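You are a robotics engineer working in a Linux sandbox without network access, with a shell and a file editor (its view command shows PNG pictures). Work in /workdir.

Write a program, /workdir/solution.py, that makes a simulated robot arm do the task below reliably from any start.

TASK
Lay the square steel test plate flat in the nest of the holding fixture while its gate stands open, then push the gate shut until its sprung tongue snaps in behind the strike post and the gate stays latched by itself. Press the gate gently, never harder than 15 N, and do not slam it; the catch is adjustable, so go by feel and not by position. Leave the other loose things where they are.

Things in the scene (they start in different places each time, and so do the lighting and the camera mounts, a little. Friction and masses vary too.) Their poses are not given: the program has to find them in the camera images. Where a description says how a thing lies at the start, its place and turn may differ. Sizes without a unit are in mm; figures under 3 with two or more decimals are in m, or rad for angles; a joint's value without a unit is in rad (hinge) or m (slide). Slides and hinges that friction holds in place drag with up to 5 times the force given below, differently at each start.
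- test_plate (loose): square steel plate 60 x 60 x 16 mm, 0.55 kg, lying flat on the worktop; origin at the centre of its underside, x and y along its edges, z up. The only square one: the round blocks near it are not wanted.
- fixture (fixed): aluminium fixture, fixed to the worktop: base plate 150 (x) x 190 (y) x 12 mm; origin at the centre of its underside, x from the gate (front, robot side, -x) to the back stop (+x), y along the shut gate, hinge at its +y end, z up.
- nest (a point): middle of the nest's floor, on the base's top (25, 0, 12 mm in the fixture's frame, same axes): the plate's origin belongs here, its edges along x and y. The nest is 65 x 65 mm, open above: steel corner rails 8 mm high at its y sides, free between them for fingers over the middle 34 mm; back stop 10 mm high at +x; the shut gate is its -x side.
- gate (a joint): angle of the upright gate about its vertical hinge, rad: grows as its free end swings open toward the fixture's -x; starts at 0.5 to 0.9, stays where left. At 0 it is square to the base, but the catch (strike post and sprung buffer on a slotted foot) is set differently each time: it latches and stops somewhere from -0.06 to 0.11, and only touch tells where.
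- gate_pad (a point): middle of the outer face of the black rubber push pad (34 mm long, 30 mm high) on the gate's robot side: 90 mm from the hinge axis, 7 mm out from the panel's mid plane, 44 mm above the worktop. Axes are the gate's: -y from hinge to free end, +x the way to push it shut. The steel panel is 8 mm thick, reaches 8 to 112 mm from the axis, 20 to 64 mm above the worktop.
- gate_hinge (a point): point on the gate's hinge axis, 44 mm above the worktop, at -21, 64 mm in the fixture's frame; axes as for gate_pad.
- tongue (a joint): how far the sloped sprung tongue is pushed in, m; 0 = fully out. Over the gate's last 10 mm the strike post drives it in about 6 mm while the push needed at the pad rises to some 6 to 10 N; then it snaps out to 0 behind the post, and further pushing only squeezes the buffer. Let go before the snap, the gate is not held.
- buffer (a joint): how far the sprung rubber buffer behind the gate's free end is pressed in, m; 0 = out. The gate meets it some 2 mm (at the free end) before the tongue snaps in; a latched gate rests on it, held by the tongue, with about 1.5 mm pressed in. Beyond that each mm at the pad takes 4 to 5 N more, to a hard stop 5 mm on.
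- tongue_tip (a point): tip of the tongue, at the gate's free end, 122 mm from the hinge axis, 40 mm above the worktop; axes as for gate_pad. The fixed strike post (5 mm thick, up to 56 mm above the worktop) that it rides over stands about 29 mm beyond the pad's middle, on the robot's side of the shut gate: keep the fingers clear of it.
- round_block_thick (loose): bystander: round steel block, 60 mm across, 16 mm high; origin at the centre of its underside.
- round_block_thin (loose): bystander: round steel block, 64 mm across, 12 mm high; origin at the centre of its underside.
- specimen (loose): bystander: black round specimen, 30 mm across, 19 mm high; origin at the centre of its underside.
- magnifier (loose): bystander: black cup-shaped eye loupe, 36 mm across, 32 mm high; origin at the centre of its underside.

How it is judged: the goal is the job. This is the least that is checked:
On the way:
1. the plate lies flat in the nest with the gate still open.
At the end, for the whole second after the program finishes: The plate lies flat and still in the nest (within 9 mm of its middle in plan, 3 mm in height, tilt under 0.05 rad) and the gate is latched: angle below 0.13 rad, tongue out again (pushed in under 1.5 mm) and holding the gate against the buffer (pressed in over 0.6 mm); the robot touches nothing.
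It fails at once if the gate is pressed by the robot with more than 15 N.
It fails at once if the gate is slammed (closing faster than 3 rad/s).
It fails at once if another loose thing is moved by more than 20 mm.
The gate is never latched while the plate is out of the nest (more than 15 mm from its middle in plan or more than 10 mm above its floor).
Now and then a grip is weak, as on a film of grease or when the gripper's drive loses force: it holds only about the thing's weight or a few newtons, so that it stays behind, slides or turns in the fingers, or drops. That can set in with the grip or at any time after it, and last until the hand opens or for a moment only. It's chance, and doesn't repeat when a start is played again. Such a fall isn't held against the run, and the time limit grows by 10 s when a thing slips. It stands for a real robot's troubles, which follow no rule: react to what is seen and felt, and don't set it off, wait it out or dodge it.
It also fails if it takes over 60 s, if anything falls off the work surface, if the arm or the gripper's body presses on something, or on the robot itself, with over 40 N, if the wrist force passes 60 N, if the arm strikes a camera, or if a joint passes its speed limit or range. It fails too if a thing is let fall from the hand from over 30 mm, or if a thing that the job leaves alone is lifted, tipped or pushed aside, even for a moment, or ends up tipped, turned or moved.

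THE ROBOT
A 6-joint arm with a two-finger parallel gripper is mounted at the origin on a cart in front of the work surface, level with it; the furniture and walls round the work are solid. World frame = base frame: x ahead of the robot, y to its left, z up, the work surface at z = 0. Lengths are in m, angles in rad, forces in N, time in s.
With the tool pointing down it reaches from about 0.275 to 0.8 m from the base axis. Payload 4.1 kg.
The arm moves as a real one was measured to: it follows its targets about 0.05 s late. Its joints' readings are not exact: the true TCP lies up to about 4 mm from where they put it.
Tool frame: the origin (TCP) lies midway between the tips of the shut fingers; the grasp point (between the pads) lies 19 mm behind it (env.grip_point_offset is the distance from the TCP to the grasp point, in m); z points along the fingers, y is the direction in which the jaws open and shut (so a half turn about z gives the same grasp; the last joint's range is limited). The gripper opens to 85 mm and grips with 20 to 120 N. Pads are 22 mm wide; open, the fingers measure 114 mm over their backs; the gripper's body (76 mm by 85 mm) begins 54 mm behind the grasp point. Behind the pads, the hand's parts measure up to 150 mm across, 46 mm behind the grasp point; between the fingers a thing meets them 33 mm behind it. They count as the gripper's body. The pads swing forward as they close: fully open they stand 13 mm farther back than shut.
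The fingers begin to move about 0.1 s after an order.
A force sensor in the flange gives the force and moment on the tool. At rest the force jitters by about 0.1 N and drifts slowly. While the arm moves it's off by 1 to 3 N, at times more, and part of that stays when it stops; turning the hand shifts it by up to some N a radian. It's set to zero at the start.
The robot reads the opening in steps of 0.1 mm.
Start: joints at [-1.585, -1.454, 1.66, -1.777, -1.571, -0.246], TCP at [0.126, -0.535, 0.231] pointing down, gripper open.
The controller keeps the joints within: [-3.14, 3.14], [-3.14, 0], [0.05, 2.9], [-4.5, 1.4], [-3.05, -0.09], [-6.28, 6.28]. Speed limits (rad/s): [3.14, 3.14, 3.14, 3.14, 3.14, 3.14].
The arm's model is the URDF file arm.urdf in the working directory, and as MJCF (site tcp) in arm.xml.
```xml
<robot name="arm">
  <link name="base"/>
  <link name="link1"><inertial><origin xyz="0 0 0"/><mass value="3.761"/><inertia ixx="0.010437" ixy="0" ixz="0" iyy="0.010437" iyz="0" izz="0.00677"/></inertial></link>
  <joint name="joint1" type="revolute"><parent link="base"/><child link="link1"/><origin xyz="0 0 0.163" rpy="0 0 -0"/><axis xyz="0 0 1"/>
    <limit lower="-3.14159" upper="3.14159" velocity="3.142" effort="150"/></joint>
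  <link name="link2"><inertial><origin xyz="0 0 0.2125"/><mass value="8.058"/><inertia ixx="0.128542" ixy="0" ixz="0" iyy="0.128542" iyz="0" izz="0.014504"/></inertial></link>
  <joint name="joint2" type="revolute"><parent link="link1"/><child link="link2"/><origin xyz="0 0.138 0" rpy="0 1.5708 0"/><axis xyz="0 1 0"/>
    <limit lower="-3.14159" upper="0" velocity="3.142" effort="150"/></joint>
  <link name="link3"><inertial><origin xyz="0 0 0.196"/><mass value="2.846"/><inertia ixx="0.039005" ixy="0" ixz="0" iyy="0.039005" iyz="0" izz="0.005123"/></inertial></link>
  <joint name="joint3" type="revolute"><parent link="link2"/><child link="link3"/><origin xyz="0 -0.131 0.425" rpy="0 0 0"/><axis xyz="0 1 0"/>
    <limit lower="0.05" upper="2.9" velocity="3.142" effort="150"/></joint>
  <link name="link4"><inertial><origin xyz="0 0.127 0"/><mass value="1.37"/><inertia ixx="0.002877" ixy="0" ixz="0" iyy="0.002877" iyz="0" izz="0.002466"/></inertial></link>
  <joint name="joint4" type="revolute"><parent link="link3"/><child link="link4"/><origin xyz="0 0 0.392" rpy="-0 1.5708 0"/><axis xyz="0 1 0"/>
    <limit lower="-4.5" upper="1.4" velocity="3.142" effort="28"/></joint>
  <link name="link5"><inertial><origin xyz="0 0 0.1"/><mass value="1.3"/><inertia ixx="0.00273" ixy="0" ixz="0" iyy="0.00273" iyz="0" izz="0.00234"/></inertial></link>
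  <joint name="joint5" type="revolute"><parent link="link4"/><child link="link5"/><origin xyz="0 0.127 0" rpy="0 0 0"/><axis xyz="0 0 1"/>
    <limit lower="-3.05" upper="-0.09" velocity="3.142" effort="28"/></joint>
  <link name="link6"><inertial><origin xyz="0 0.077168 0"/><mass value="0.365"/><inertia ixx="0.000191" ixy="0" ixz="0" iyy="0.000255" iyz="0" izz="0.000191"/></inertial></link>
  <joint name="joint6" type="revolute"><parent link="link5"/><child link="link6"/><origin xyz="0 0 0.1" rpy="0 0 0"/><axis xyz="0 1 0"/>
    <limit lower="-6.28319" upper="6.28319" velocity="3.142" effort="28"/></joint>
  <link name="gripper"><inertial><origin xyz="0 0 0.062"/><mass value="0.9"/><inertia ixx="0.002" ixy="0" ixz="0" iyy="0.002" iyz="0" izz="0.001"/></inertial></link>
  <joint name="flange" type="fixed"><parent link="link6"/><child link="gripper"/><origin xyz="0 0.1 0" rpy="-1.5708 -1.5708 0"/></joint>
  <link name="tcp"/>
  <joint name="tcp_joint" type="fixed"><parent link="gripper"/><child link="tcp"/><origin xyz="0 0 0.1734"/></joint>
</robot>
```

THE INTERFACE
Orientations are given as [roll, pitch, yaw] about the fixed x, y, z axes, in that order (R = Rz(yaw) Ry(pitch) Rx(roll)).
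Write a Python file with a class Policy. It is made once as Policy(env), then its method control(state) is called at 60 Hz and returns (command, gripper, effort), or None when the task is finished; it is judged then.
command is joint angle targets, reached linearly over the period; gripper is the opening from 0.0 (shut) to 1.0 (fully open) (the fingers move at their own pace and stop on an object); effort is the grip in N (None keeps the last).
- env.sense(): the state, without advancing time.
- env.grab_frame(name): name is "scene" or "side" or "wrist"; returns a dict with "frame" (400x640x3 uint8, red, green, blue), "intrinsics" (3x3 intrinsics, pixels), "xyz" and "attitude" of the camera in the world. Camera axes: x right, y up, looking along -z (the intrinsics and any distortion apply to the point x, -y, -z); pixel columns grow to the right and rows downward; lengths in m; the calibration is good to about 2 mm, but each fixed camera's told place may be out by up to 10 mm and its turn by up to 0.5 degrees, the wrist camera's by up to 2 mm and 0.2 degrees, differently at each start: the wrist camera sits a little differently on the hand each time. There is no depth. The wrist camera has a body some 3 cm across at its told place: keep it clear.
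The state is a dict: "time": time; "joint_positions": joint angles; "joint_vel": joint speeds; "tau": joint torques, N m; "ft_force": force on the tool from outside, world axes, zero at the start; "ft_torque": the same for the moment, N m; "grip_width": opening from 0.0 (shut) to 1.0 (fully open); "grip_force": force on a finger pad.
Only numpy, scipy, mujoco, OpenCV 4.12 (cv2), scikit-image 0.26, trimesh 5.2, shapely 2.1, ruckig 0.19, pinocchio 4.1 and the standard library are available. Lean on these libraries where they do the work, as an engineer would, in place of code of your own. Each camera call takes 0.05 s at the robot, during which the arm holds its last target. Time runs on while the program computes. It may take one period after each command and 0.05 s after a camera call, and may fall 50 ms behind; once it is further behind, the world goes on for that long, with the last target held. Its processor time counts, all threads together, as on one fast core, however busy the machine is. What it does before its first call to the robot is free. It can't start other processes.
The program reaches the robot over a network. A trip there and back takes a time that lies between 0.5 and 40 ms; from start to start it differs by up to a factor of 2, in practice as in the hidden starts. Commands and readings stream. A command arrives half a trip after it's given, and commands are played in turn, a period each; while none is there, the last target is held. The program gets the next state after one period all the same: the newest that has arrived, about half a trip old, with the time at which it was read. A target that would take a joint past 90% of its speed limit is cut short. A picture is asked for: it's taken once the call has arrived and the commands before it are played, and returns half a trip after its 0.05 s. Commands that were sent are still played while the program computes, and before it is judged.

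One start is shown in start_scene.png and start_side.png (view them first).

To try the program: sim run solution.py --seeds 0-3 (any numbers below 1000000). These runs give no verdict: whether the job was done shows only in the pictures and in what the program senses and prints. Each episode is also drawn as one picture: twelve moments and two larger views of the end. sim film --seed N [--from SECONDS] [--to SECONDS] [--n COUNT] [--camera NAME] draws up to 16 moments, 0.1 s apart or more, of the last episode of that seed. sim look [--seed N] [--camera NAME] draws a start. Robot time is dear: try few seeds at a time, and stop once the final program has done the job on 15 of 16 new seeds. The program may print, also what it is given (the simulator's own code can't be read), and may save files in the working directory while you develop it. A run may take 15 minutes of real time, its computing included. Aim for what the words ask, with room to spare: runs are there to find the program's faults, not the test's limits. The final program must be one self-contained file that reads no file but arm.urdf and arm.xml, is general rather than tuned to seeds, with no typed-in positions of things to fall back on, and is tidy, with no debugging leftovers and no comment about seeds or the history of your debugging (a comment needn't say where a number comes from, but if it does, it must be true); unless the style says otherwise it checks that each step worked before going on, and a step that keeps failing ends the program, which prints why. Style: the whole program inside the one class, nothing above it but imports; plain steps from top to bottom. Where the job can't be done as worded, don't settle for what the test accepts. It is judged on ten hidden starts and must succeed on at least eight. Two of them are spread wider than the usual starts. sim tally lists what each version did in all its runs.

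View /workdir/start_scene.png

View /workdir/start_side.png

```bash
cd /workdir; ls -la; cat arm.xml; sim --help; sim run --help; sim look --help; sim film --help; nproc
```

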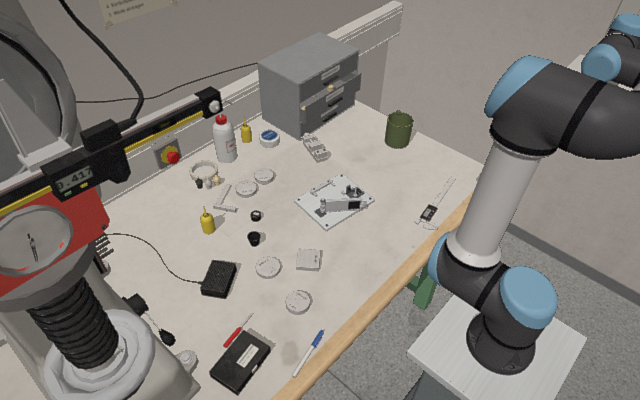

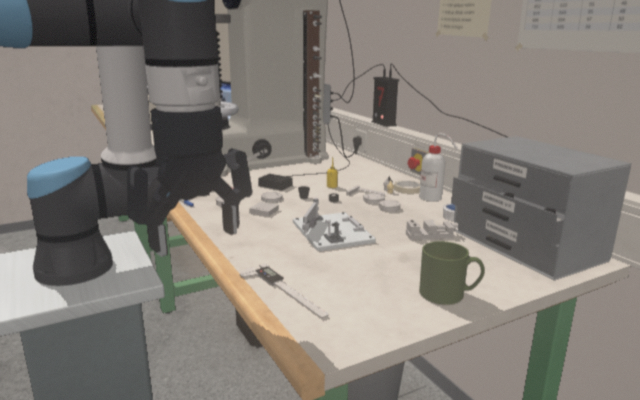

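```text
total 748
drwxr-xr-x  3 agent agent   4096 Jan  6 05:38 .
drwxr-xr-x 23 root  root    4096 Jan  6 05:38 ..
-rw-r--r--  1 agent agent   2853 Jan  1  1970 arm.urdf
-rw-r--r--  1 agent agent   1908 Jan  1  1970 arm.xml
drwxr-xr-x  2 agent agent   4096 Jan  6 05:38 pics
-rw-r--r--  1 agent agent 400577 Jan  1  1970 start_scene.png
-rw-r--r--  1 agent agent 341322 Jan  1  1970 start_side.png
<mujoco model="arm">
  <compiler angle="radian" eulerseq="XYZ"/>
  <worldbody>
    <body name="link1" pos="0 0 0.163" euler="0 0 -0">
      <joint name="joint1" axis="0 0 1" range="-3.14159 3.14159" armature="2.92"/>
      <inertial pos="0 0 0" mass="3.761" fullinertia="0.010437 0.010437 0.00677 0 0 0"/>
      <body name="link2" pos="0 0.138 0" euler="0 1.5708 0">
        <joint name="joint2" axis="0 1 0" range="-3.14159 0" armature="2.92"/>
        <inertial pos="0 0 0.2125" mass="8.058" fullinertia="0.128542 0.128542 0.014504 0 0 0"/>
        <body name="link3" pos="0 -0.131 0.425" euler="0 0 0">
          <joint name="joint3" axis="0 1 0" range="0.05 2.9" armature="2.59"/>
          <inertial pos="0 0 0.196" mass="2.846" fullinertia="0.039005 0.039005 0.005123 0 0 0"/>
          <body name="link4" pos="0 0 0.392" euler="-0 1.5708 0">
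            <joint name="joint4" axis="0 1 0" range="-4.5 1.4" armature="0.302"/>
            <inertial pos="0 0.127 0" mass="1.37" fullinertia="0.002877 0.002877 0.002466 0 0 0"/>
            <body name="link5" pos="0 0.127 0" euler="0 0 0">
              <joint name="joint5" axis="0 0 1" range="-3.05 -0.09" armature="0.297"/>
              <inertial pos="0 0 0.1" mass="1.3" fullinertia="0.00273 0.00273 0.00234 0 0 0"/>
              <body name="link6" pos="0 0 0.1" euler="0 0 0">
                <joint name="joint6" axis="0 1 0" range="-6.28319 6.28319" armature="0.292"/>
                <inertial pos="0 0.077168 0" mass="0.365" fullinertia="0.000191 0.000255 0.000191 0 0 0"/>
                <body name="gripper" pos="0 0.1 0" euler="-1.5708 -1.5708 0">
                  <inertial pos="0 0 0.062" mass="0.9" diaginertia="0.002 0.002 0.001"/>
                  <site name="tcp" pos="0 0 0.1734"/>
                </body>
              </body>
            </body>
          </body>
        </body>
      </body>
    </body>
  </worldbody>
</mujoco>usage: sim [-h] {run,look,film,tally} ...

positional arguments:
  {run,look,film,tally}

options:
  -h, --help            show this help message and exit
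usage: sim run [-h] [--seeds SEEDS] [--film] program

positional arguments:
  program

options:
  -h, --help     show this help message and exit
  --seeds SEEDS
  --film
usage: sim look [-h] [--seed SEED] [--camera CAMERA]

options:
  -h, --help       show this help message and exit
  --seed SEED
  --camera CAMERA
usage: sim film [-h] [--seed SEED] [--from START] [--to STOP] [--n N]
                [--camera CAMERA]

options:
  -h, --help       show this help message and exit
  --seed SEED
  --from START
  --to STOP
  --n N
  --camera CAMERA
4
```

```bash
cd /workdir; for s in 1 2 3 4 5 6; do sim look --seed $s --camera scene; done; sim look --seed 1 --camera wrist; ls pics; sim tally
```

```text
picture: /workdir/pics/look_1.png
picture: /workdir/pics/look_2.png
picture: /workdir/pics/look_3.png
picture: /workdir/pics/look_4.png
picture: /workdir/pics/look_5.png
picture: /workdir/pics/look_6.png
picture: /workdir/pics/look_7.png
look_1.png
look_2.png
look_3.png
look_4.png
look_5.png
look_6.png
look_7.png
no runs yet
```

```bash
cd /workdir; python -c "
import cv2,numpy as np
im=[cv2.imread(f'pics/look_{i}.png') for i in range(1,8)]
print([i.shape for i in im])
im=[cv2.resize(i,(640,400),interpolation=cv2.INTER_AREA) for i in im]
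cv2.imwrite('/tmp/m.png',np.vstack([np.hstack(im[0:2]),np.hstack(im[2:4]),np.hstack(im[4:6])]))"
```

View /tmp/m.png

View /workdir/pics/look_7.png

```text
[(400, 640, 3), (400, 640, 3), (400, 640, 3), (400, 640, 3), (400, 640, 3), (400, 640, 3), (400, 640, 3)]
```

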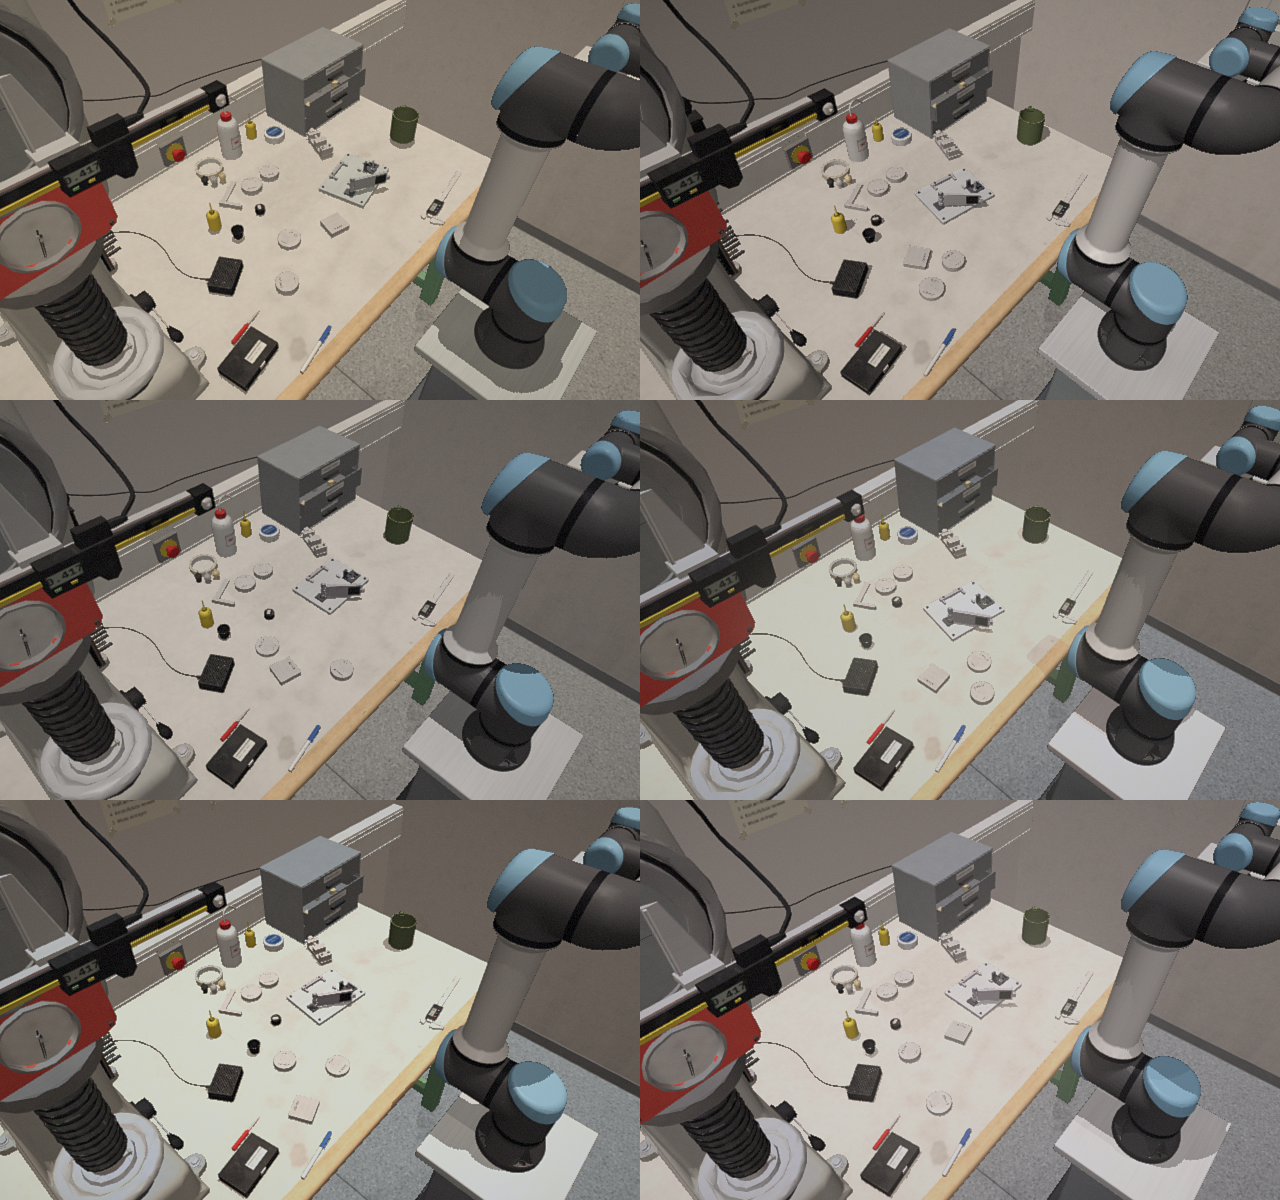

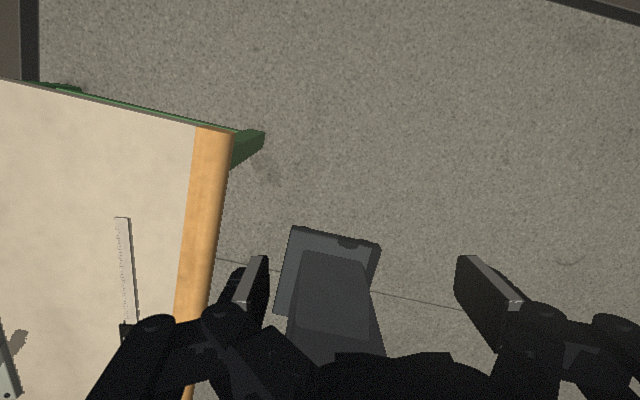

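```bash
cd /workdir; mkdir -p dev; cat > dev/p0.py <<'E'
import numpy as np, mujoco
from scipy.spatial.transform import Rotation as R
class Policy:
    def __init__(s,env):
        np.set_printoptions(precision=4,suppress=True)
        print([a for a in dir(env) if not a.startswith('_')], env.grip_point_offset)
        st=env.sense(); print(st)
        m=mujoco.MjModel.from_xml_path('arm.xml'); d=mujoco.MjData(m); d.qpos[:]=st['joint_positions']; mujoco.mj_kinematics(m,d)
        p=d.site_xpos[0]; M=d.site_xmat[0].reshape(3,3); print(p,M)
        for n in ['scene','side','wrist']:
            f=env.grab_frame(n); print(n,{k:v for k,v in f.items() if k!='frame'})
        print(M.T@(f['xyz']-p), M.T@R.from_euler('xyz',f['attitude']).as_matrix())
    def control(s,st): return None
E
sim run dev/p0.py --seeds 1
```

```text
seed 1: ran (1.45 s)
  peaks (forces smoothed over 0.04 s; joint_speed as a share of its limit): {'wrist_N': 0.02, 'joint_speed': 0.0}
  printed:
    ['MotionError', 'grab_frame', 'grip_point_offset', 'sense'] 0.0187
    {'time': 0.0, 'joint_positions': array([-1.5851, -1.4535,  1.66  , -1.7773, -1.5708, -0.2461]), 'joint_vel': array([-0.0008,  0.0006, -0.0024, -0.0005,  0.0031,  0.0024]), 'tau': array([  0.0521, -27.9199, -22.6641,  -2.5707,   0.0516,   0.047 ]), 'ft_force': array([0., 0., 0.]), 'ft_torque': array([0.0064, 0.0043, 0.0024]), 'grip_force': 0.0, 'grip_width': 0.999519906323185}
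    [ 0.1264 -0.5353  0.2313] [[ 0.2297 -0.9733 -0.    ]
     [-0.9733 -0.2297  0.    ]
     [-0.      0.     -1.    ]]
    scene {'intrinsics': array([[466.8498,   0.    , 318.4381],
           [  0.    , 466.8498, 198.4454],
           [  0.    ,   0.    ,   1.    ]]), 'xyz': array([-0.0221,  0.6757,  1.0025]), 'attitude': array([ 0.7636,  0.0061, -2.4033])}
    side {'intrinsics': array([[503.5849,   0.    , 322.4845],
           [  0.    , 503.5849, 198.1702],
           [  0.    ,   0.    ,   1.    ]]), 'xyz': array([-0.0174, -1.104 ,  0.5131]), 'attitude': array([ 1.2   ,  0.0108, -0.5062])}
    wrist {'intrinsics': array([[314.8244,   0.    , 319.4268],
           [  0.    , 314.8244, 199.3859],
           [  0.    ,   0.    ,   1.    ]]), 'xyz': array([ 0.164 , -0.6018,  0.3742]), 'attitude': array([-0.2913,  0.0003, -2.9101])}
    [ 0.0734 -0.0214 -0.1429] [[-0.0003  0.9579  0.2872]
     [ 1.      0.0002  0.0004]
     [ 0.0003  0.2872 -0.9579]]
1 run
```

```bash
cd /workdir; cat > dev/u.py <<'E'
import numpy as np, cv2
from scipy.spatial.transform import Rotation as R
def proj(f,P):
    c=(P-f['xyz'])@R.from_euler('xyz',f['attitude']).as_matrix()*[1,-1,-1]
    u=c@f['intrinsics'].T
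    return u[...,:2]/u[...,2:]
def ortho(f,z,x0,x1,y0,y1,res):
    X,Y=np.meshgrid(np.arange(x1,x0,-res),np.arange(y1,y0,-res),indexing='ij')
    uv=proj(f,np.stack([X,Y,X*0+z],-1)).astype(np.float32)
    return cv2.remap(f['frame'],uv[...,0],uv[...,1],cv2.INTER_CUBIC)
E
cd dev; python -c "
from u import *
f=dict(frame=cv2.imread('../pics/look_1.png'),xyz=np.array([-0.0221,  0.6757,  1.0025]),attitude=[ 0.7636,  0.0061, -2.4033],intrinsics=np.array([[466.85,0,318.4],[0,466.85,198.4],[0,0,1]]))
o=ortho(f,0,0.1,1.1,-.6,.6,.001)
for x in range(2,11): cv2.putText(o,'-%.1f'%(x/10),(0,1100-x*100),0,.5,(0,0,255))
for y in range(-5,6): cv2.putText(o,'|%.1f'%(y/10),(600-y*100,990),0,.5,(0,0,255))
cv2.imwrite('/tmp/m.png',o)"
```

View /tmp/m.png

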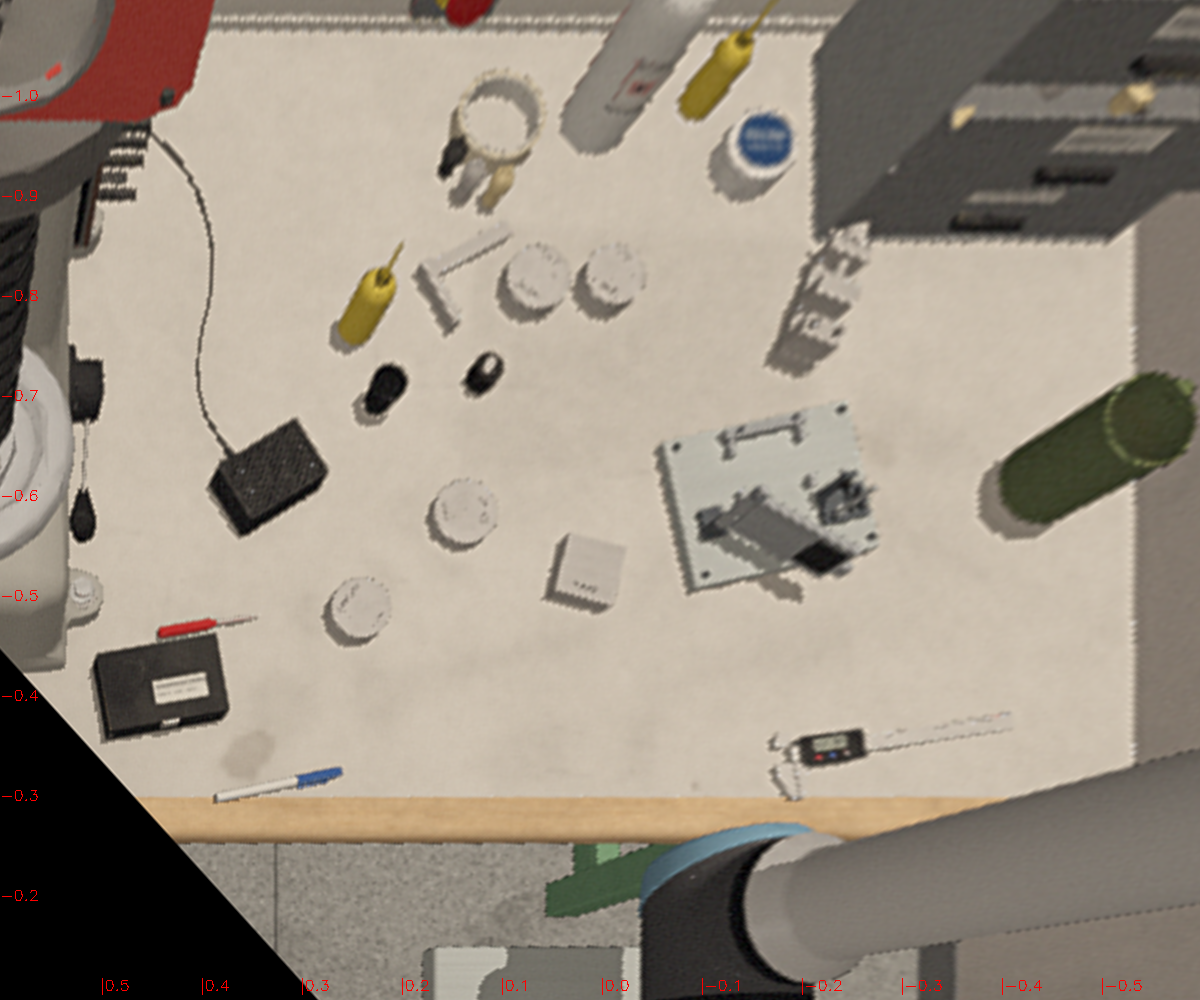

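```bash
cd /workdir; mkdir -p data; cat > dev/p1.py <<'E'
import numpy as np, mujoco, pickle, os
from scipy.spatial.transform import Rotation as R
class Policy:
    def __init__(s,env):
        s.env=env
        s.m=mujoco.MjModel.from_xml_path('arm.xml'); s.d=mujoco.MjData(s.m)
        s.q=env.sense()['joint_positions'].copy(); s.g=s.run(); s.fr=[]
    def ik(s,p,yaw):
        q=s.q.copy(); T=R.from_euler('xyz',[np.pi,0,yaw]).as_matrix(); J=np.zeros((6,6))
        for i in range(100):
            s.d.qpos[:]=q; mujoco.mj_kinematics(s.m,s.d); mujoco.mj_comPos(s.m,s.d); mujoco.mj_jacSite(s.m,s.d,J[:3],J[3:],0)
            e=np.r_[p-s.d.site_xpos[0],R.from_matrix(T@s.d.site_xmat[0].reshape(3,3).T).as_rotvec()]
            if abs(e).max()<1e-7: break
            dq=np.linalg.solve(J,e); q+=dq*min(1,.2/abs(dq).max())
        return q
    def run(s):
        for n in ['scene','side']: s.fr.append(s.env.grab_frame(n))
        for p in [(0.54,-0.12,0.25,0),(0.54,-0.12,0.13,0),(0.50,-0.16,0.10,0),(0.56,-0.10,0.10,1.57),(0.47,0.12,0.25,0),(0.47,0.05,0.1,0),(0.47,0.18,0.1,0)]:
            q1=s.ik(np.array(p[:3]),p[3]); q0=s.q; n=int(60*max(.8,abs(q1-q0).max()*1.2))
            for i in range(1,n+1):
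                t=i/n; s.q=q0+(q1-q0)*t**3*(10-15*t+6*t*t); yield
            for i in range(15): yield
            f=s.env.grab_frame('wrist'); f['q']=s.st['joint_positions']; s.fr.append(f); print(np.round(q1,2),np.round(s.st['joint_positions']-q1,4),s.st['ft_force'].round(2))
        pickle.dump(s.fr,open('data/a%d.pkl'%len(os.listdir('data')),'wb'))
    def control(s,st):
        s.st=st
        try: next(s.g)
        except StopIteration: return None
        return s.q,1.0,None
E
for s in 1 4 5; do sim run dev/p1.py --seeds $s; done; ls data; cd dev; python -c "
from u import *; import pickle
for k in range(3):
  F=pickle.load(open(f'../data/a{k}.pkl','rb')); im=[f['frame'][...,::-1] for f in F[1:]]
  cv2.imwrite(f'/tmp/m{k}.png',np.vstack([np.hstack(im[i:i+2]) for i in (0,2,4,6)]))"
```

View /tmp/m0.png

View /tmp/m2.png

```text
seed 1: ran (12.07 s)
  peaks (forces smoothed over 0.04 s; joint_speed as a share of its limit): {'wrist_N': 2.6, 'joint_speed': 0.5}
  printed:
    [-0.46 -1.45  1.61 -1.73 -1.57 -0.46] [ 0. -0. -0. -0.  0.  0.] [ 2.02  7.19 -0.05]
    [-0.46 -1.37  1.83 -2.04 -1.57 -0.46] [-0.  0.  0.  0.  0. -0.] [2.02 8.04 0.34]
    [-0.57 -1.39  1.95 -2.13 -1.57 -0.57] [-0. -0. -0.  0.  0.  0.] [ 2.75  8.03 -0.27]
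    [-0.41 -1.3   1.83 -2.1  -1.57 -1.98] [-0. -0.  0.  0. -0. -0.] [-6.95 10.46 -0.21]
    [-0.03 -1.62  1.78 -1.74 -1.57 -0.03] [ 0. -0. -0.  0.  0. -0.] [ 2.08  7.43 -0.32]
    [-0.18 -1.51  2.09 -2.15 -1.57 -0.18] [-0.  0.  0. -0.  0. -0.] [2.27 7.57 0.56]
    [ 0.1  -1.44  2.01 -2.14 -1.57  0.1 ] [ 0.  0. -0.  0.  0.  0.] [ 2.47  7.34 -0.32]
seed 1 drawn, picture: /workdir/pics/film_2_1.png
1 run
seed 4: ran (12.07 s)
  peaks (forces smoothed over 0.04 s; joint_speed as a share of its limit): {'wrist_N': 2.6, 'joint_speed': 0.5}
  printed:
    [-0.46 -1.45  1.61 -1.73 -1.57 -0.46] [ 0. -0. -0. -0.  0. -0.] [ 5.48 -2.14  0.09]
    [-0.46 -1.37  1.83 -2.04 -1.57 -0.46] [-0.  0.  0. -0.  0. -0.] [ 5.32 -1.06  0.44]
    [-0.57 -1.39  1.95 -2.13 -1.57 -0.57] [-0. -0. -0.  0.  0.  0.] [ 6.49 -0.82  0.3 ]
    [-0.41 -1.3   1.83 -2.1  -1.57 -1.98] [-0.  0.  0.  0. -0. -0.] [ 7.75  4.23 -1.  ]
    [-0.03 -1.62  1.78 -1.74 -1.57 -0.03] [ 0.  0. -0.  0.  0. -0.] [ 6.33 -1.12 -0.32]
    [-0.18 -1.51  2.09 -2.15 -1.57 -0.18] [-0.  0. -0. -0.  0. -0.] [ 5.78 -1.26  0.94]
    [ 0.1  -1.44  2.01 -2.14 -1.57  0.1 ] [ 0.  0. -0.  0.  0.  0.] [ 5.37 -1.73  0.34]
seed 4 drawn, picture: /workdir/pics/film_3_4.png
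1 run
seed 5: ran (12.07 s)
  peaks (forces smoothed over 0.04 s; joint_speed as a share of its limit): {'wrist_N': 2.6, 'joint_speed': 0.5}
  printed:
    [-0.46 -1.45  1.61 -1.73 -1.57 -0.46] [ 0. -0. -0.  0.  0. -0.] [-2.29 -4.59  0.16]
    [-0.46 -1.37  1.83 -2.04 -1.57 -0.46] [-0.  0.  0.  0.  0. -0.] [-2.37 -4.45  0.27]
    [-0.57 -1.39  1.95 -2.13 -1.57 -0.57] [-0. -0. -0.  0. -0.  0.] [-2.17 -4.08  0.33]
    [-0.41 -1.3   1.83 -2.1  -1.57 -1.98] [-0. -0.  0.  0. -0. -0.] [ 1.73 -8.17 -0.32]
    [-0.03 -1.62  1.78 -1.74 -1.57 -0.03] [ 0. -0. -0.  0. -0. -0.] [-1.61 -4.3  -0.3 ]
    [-0.18 -1.51  2.09 -2.15 -1.57 -0.18] [-0.  0.  0. -0.  0. -0.] [-2.05 -3.81  0.21]
    [ 0.1  -1.44  2.01 -2.14 -1.57  0.1 ] [ 0.  0. -0.  0.  0.  0.] [-1.86 -4.04 -0.07]
seed 5 drawn, picture: /workdir/pics/film_4_5.png
1 run
a0.pkl
a1.pkl
a2.pkl
```

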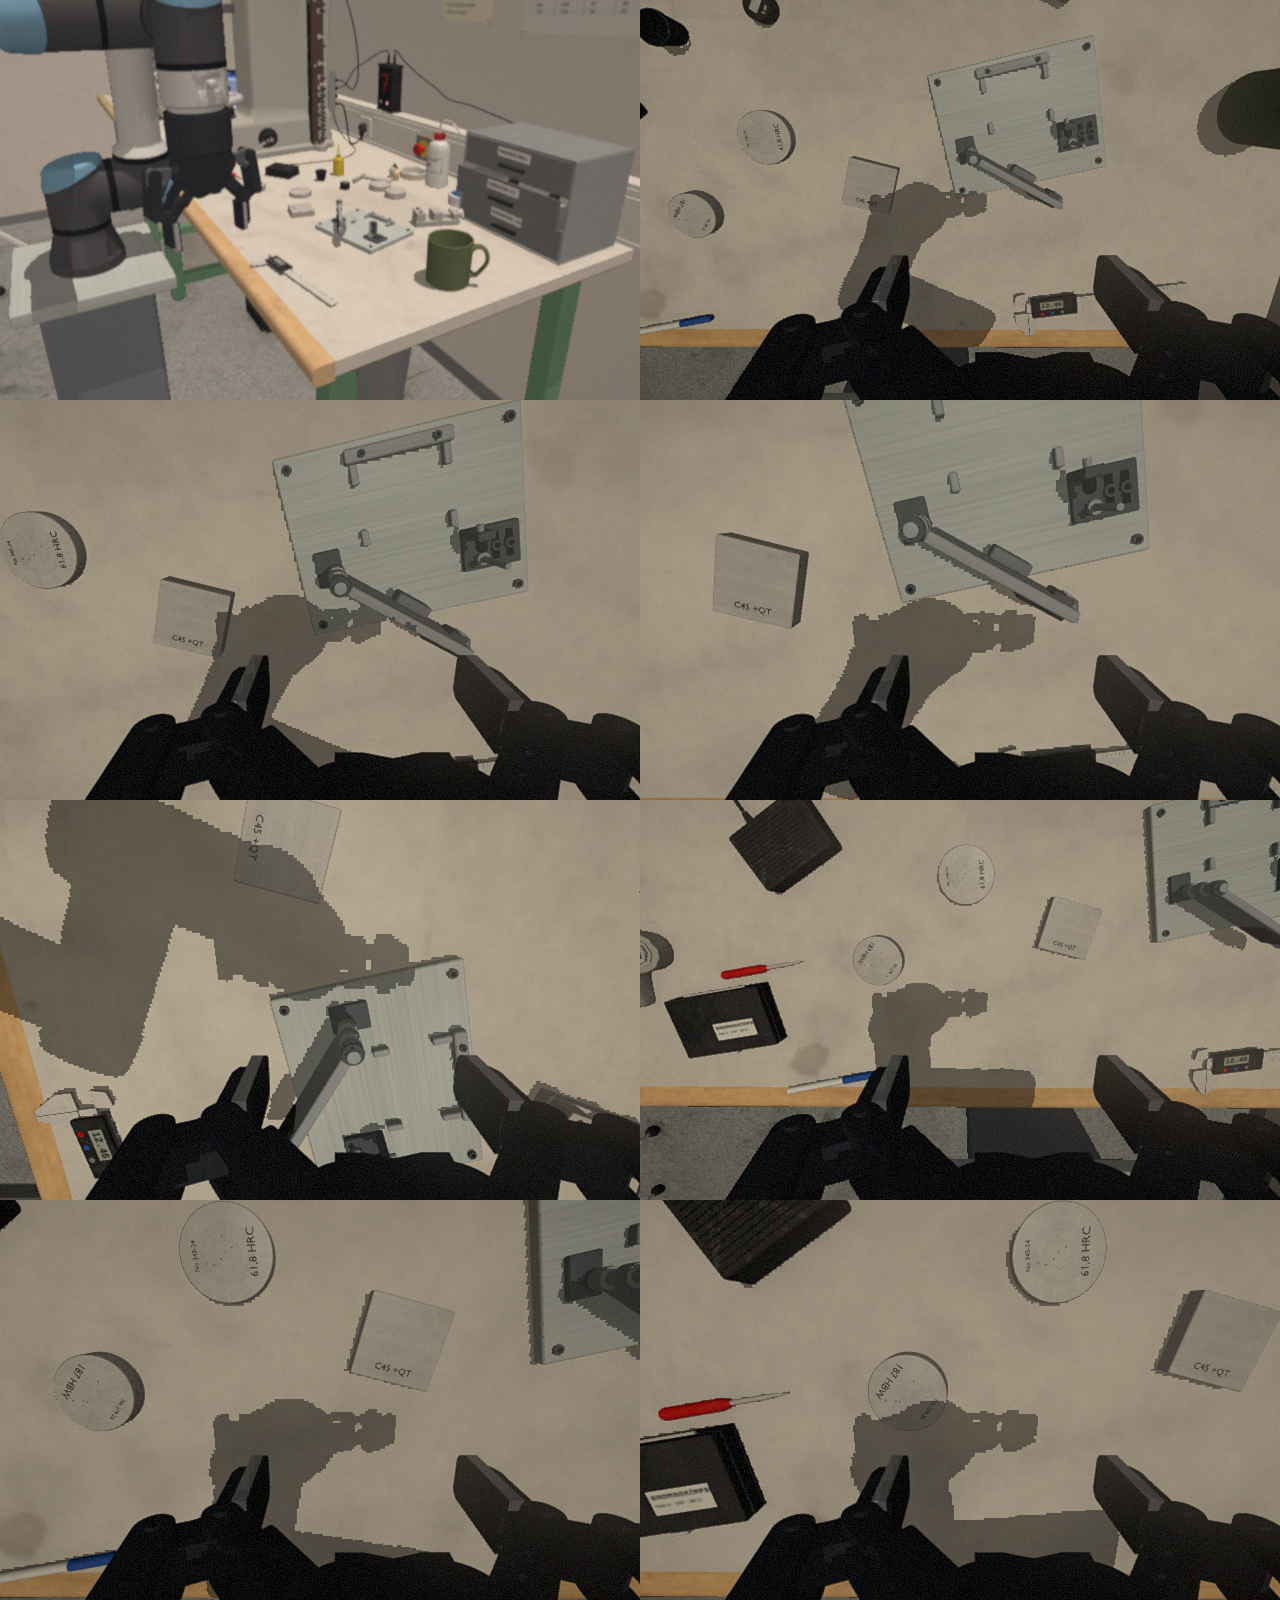

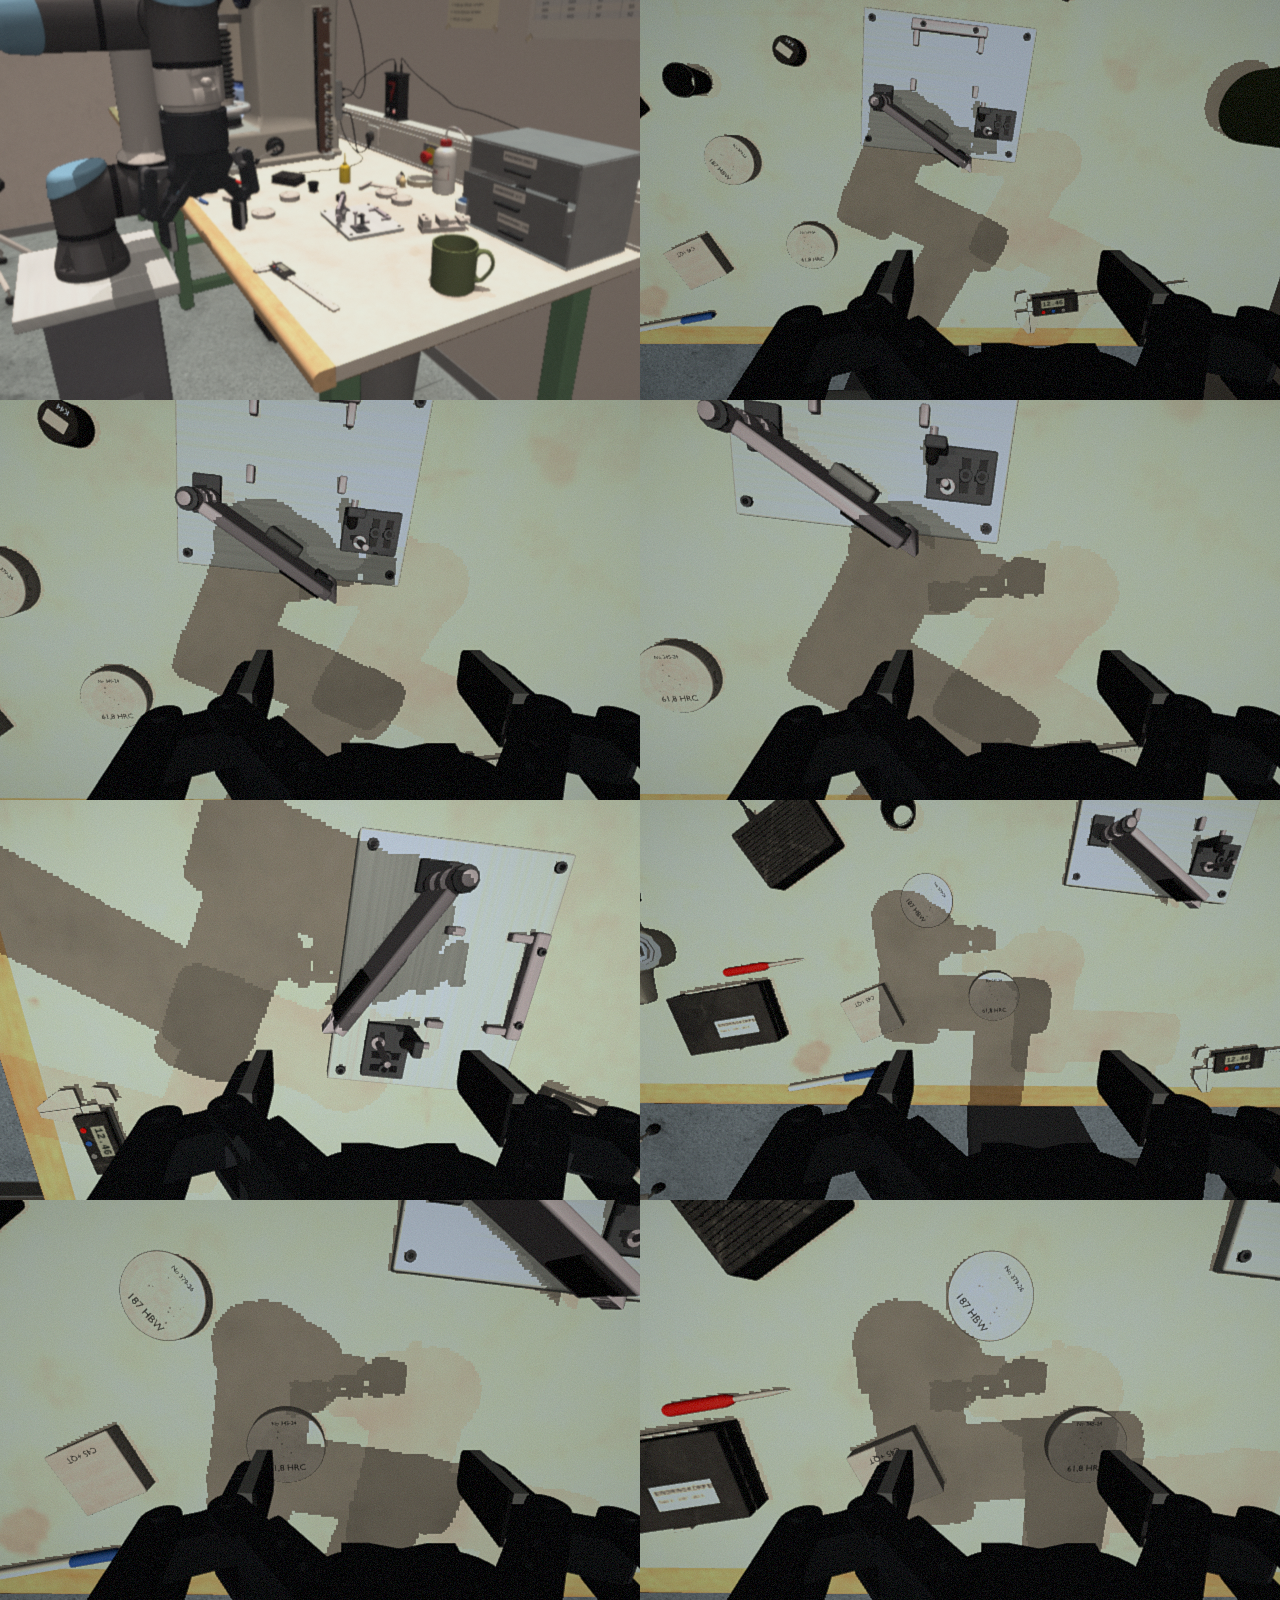

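```bash
cd /workdir/dev; python -c "
from u import *; import pickle
o=[]
for k,i,c in [(0,3,(.59,-.155)),(1,3,(.52,-.08)),(2,5,(.61,-.12)),(1,4,(.52,-.08))]:
  F=pickle.load(open(f'../data/a{k}.pkl','rb'))
  o.append(ortho(F[i],.012,c[0]-.14,c[0]+.12,c[1]-.13,c[1]+.13,.26/800)[:800,:800,::-1])
cv2.imwrite('/tmp/m.png',np.vstack([np.hstack(o[:2]),np.hstack(o[2:])]))"
```

View /tmp/m.png

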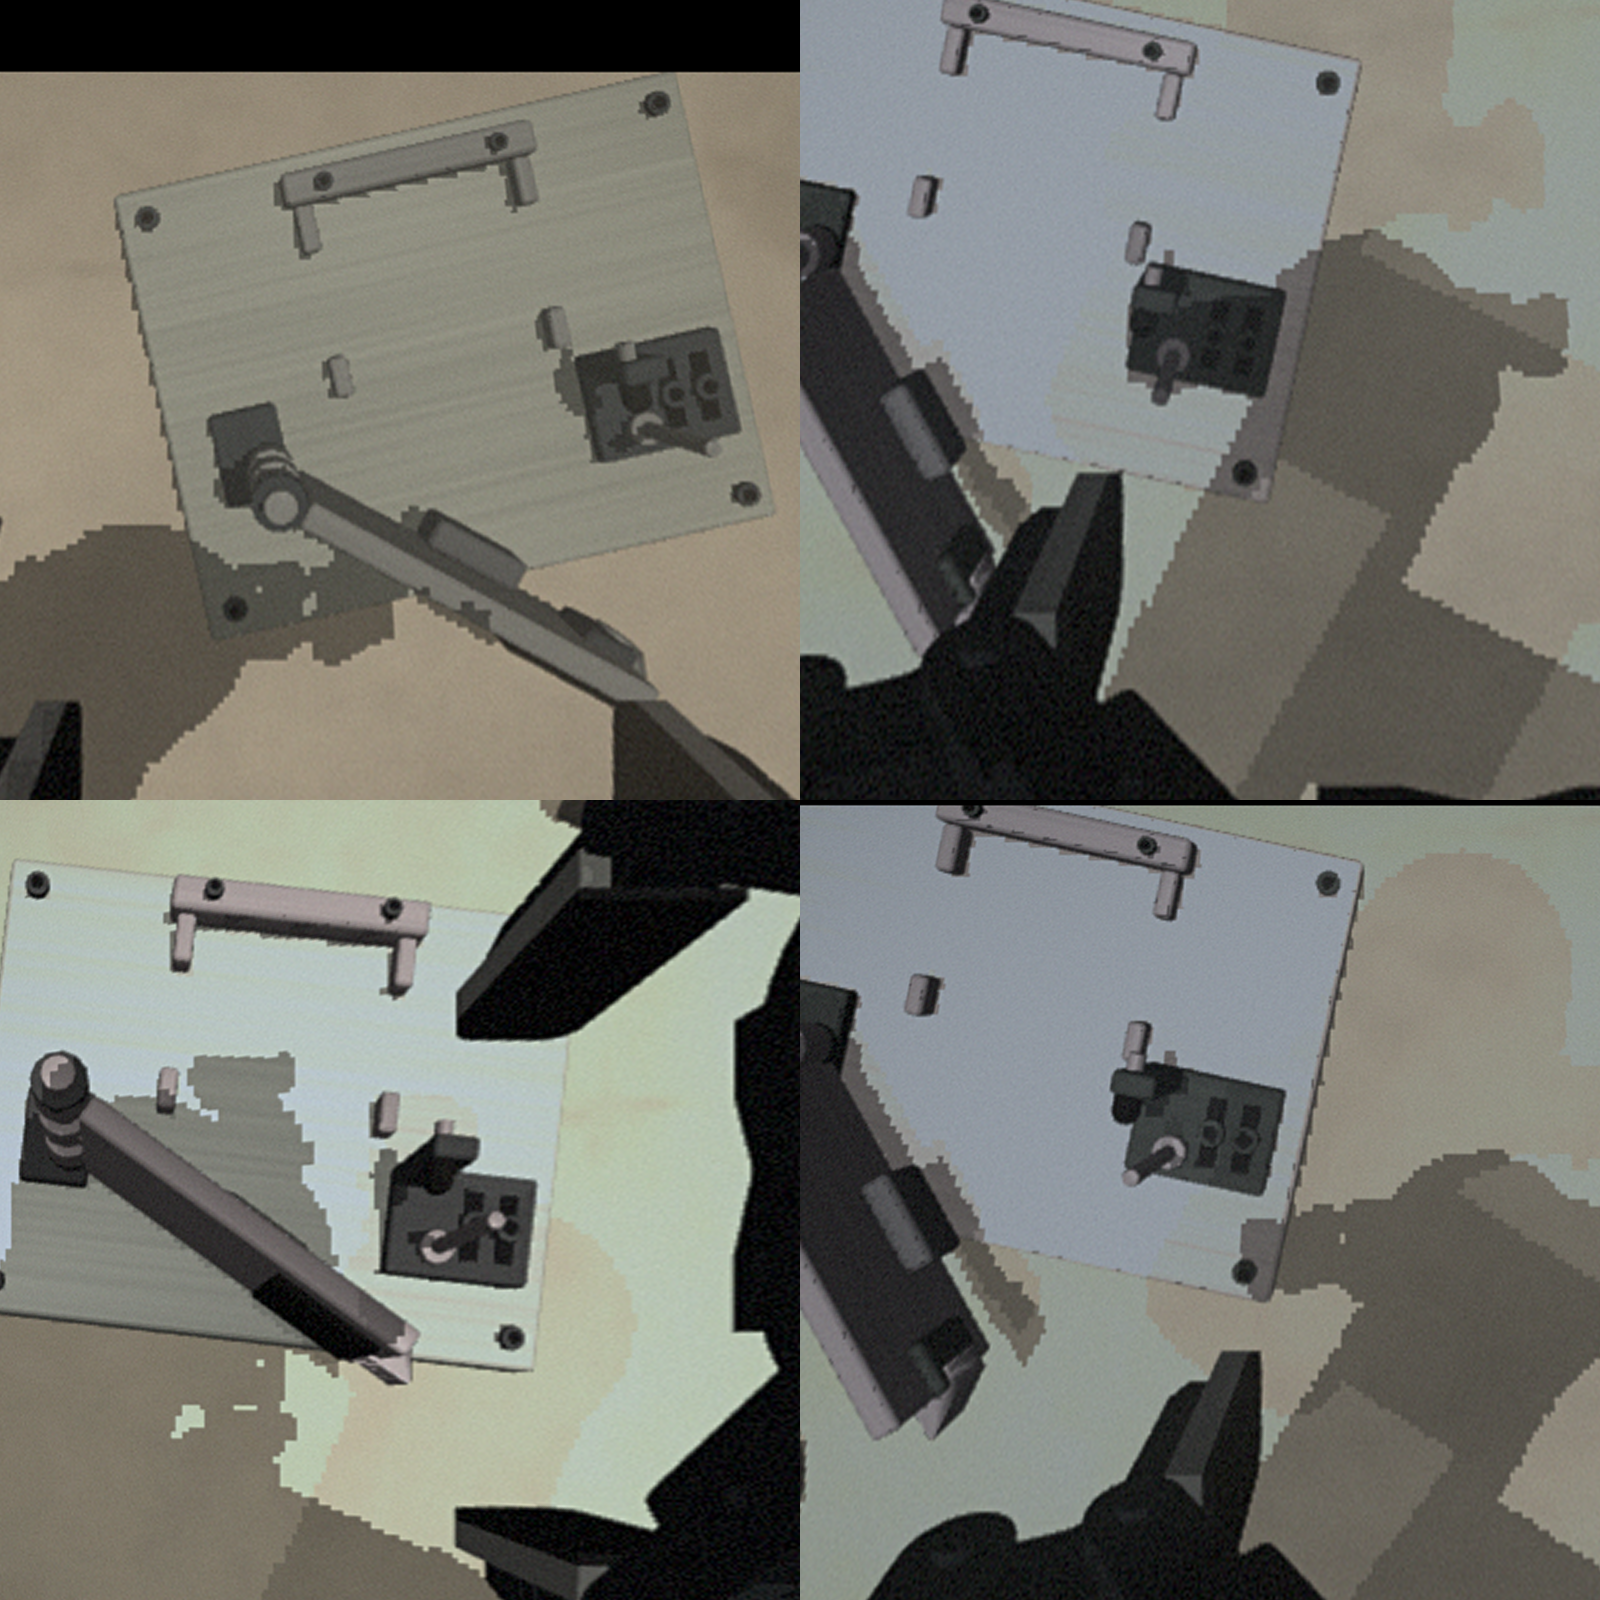

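```bash
cd /workdir/dev; python -c "
from u import *; import pickle, mujoco
np.set_printoptions(precision=4,suppress=True)
m=mujoco.MjModel.from_xml_path('../arm.xml'); d=mujoco.MjData(m)
for k in range(3):
  F=pickle.load(open(f'../data/a{k}.pkl','rb'))
  for f in F[2:]:
    d.qpos[:]=f['q']; mujoco.mj_kinematics(m,d);p=d.site_xpos[0]; M=d.site_xmat[0].reshape(3,3)
    print(k,M.T@(f['xyz']-p), R.from_matrix(M.T@R.from_euler('xyz',f['attitude']).as_matrix()).as_rotvec())
  a=F[2]['frame'][170:200,540:580].astype(float); a-=cv2.GaussianBlur(a,(0,0),3); print(a.std((0,1)),np.corrcoef(a.reshape(-1,3).T)[0])
"; python -c "import ruckig;print([a for a in dir(ruckig.Trajectory) if a[0]!='_'])"
```

```text
0 [ 0.0734 -0.0214 -0.1429] [2.0648 2.0654 0.3033]
0 [ 0.0734 -0.0214 -0.1429] [2.0648 2.0654 0.3033]
0 [ 0.0734 -0.0214 -0.1429] [2.0648 2.0654 0.3033]
0 [ 0.0734 -0.0214 -0.1429] [2.0648 2.0654 0.3033]
0 [ 0.0734 -0.0214 -0.1429] [2.0648 2.0654 0.3033]
0 [ 0.0734 -0.0214 -0.1429] [2.0648 2.0654 0.3033]
0 [ 0.0734 -0.0214 -0.1429] [2.0648 2.0654 0.3033]
[2.3951 2.3896 2.4192] [1.     0.7208 0.6844]
1 [ 0.0734 -0.0214 -0.1429] [2.0648 2.0654 0.3033]
1 [ 0.0734 -0.0214 -0.1429] [2.0648 2.0654 0.3033]
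1 [ 0.0734 -0.0214 -0.1429] [2.0648 2.0654 0.3033]
1 [ 0.0734 -0.0214 -0.1429] [2.0648 2.0654 0.3033]
1 [ 0.0734 -0.0214 -0.1429] [2.0648 2.0654 0.3033]
1 [ 0.0734 -0.0214 -0.1429] [2.0648 2.0654 0.3033]
1 [ 0.0734 -0.0214 -0.1429] [2.0648 2.0654 0.3033]
[2.4145 2.2943 2.5585] [1.     0.6968 0.6891]
2 [ 0.0734 -0.0214 -0.1429] [2.0648 2.0654 0.3033]
2 [ 0.0734 -0.0214 -0.1429] [2.0648 2.0654 0.3033]
2 [ 0.0734 -0.0214 -0.1429] [2.0648 2.0654 0.3033]
2 [ 0.0734 -0.0214 -0.1429] [2.0648 2.0654 0.3033]
2 [ 0.0734 -0.0214 -0.1429] [2.0648 2.0654 0.3033]
2 [ 0.0734 -0.0214 -0.1429] [2.0648 2.0654 0.3033]
2 [ 0.0734 -0.0214 -0.1429] [2.0648 2.0654 0.3033]
[2.3425 2.2521 2.5589] [1.     0.6825 0.6453]
Traceback (most recent call last):
  File "<string>", line 1, in <module>
    import ruckig;print([a for a in dir(ruckig.Trajectory) if a[0]!='_'])
    ^^^^^^^^^^^^^
ImportError: libstdc++.so.6: cannot open shared object file: No such file or directory
```

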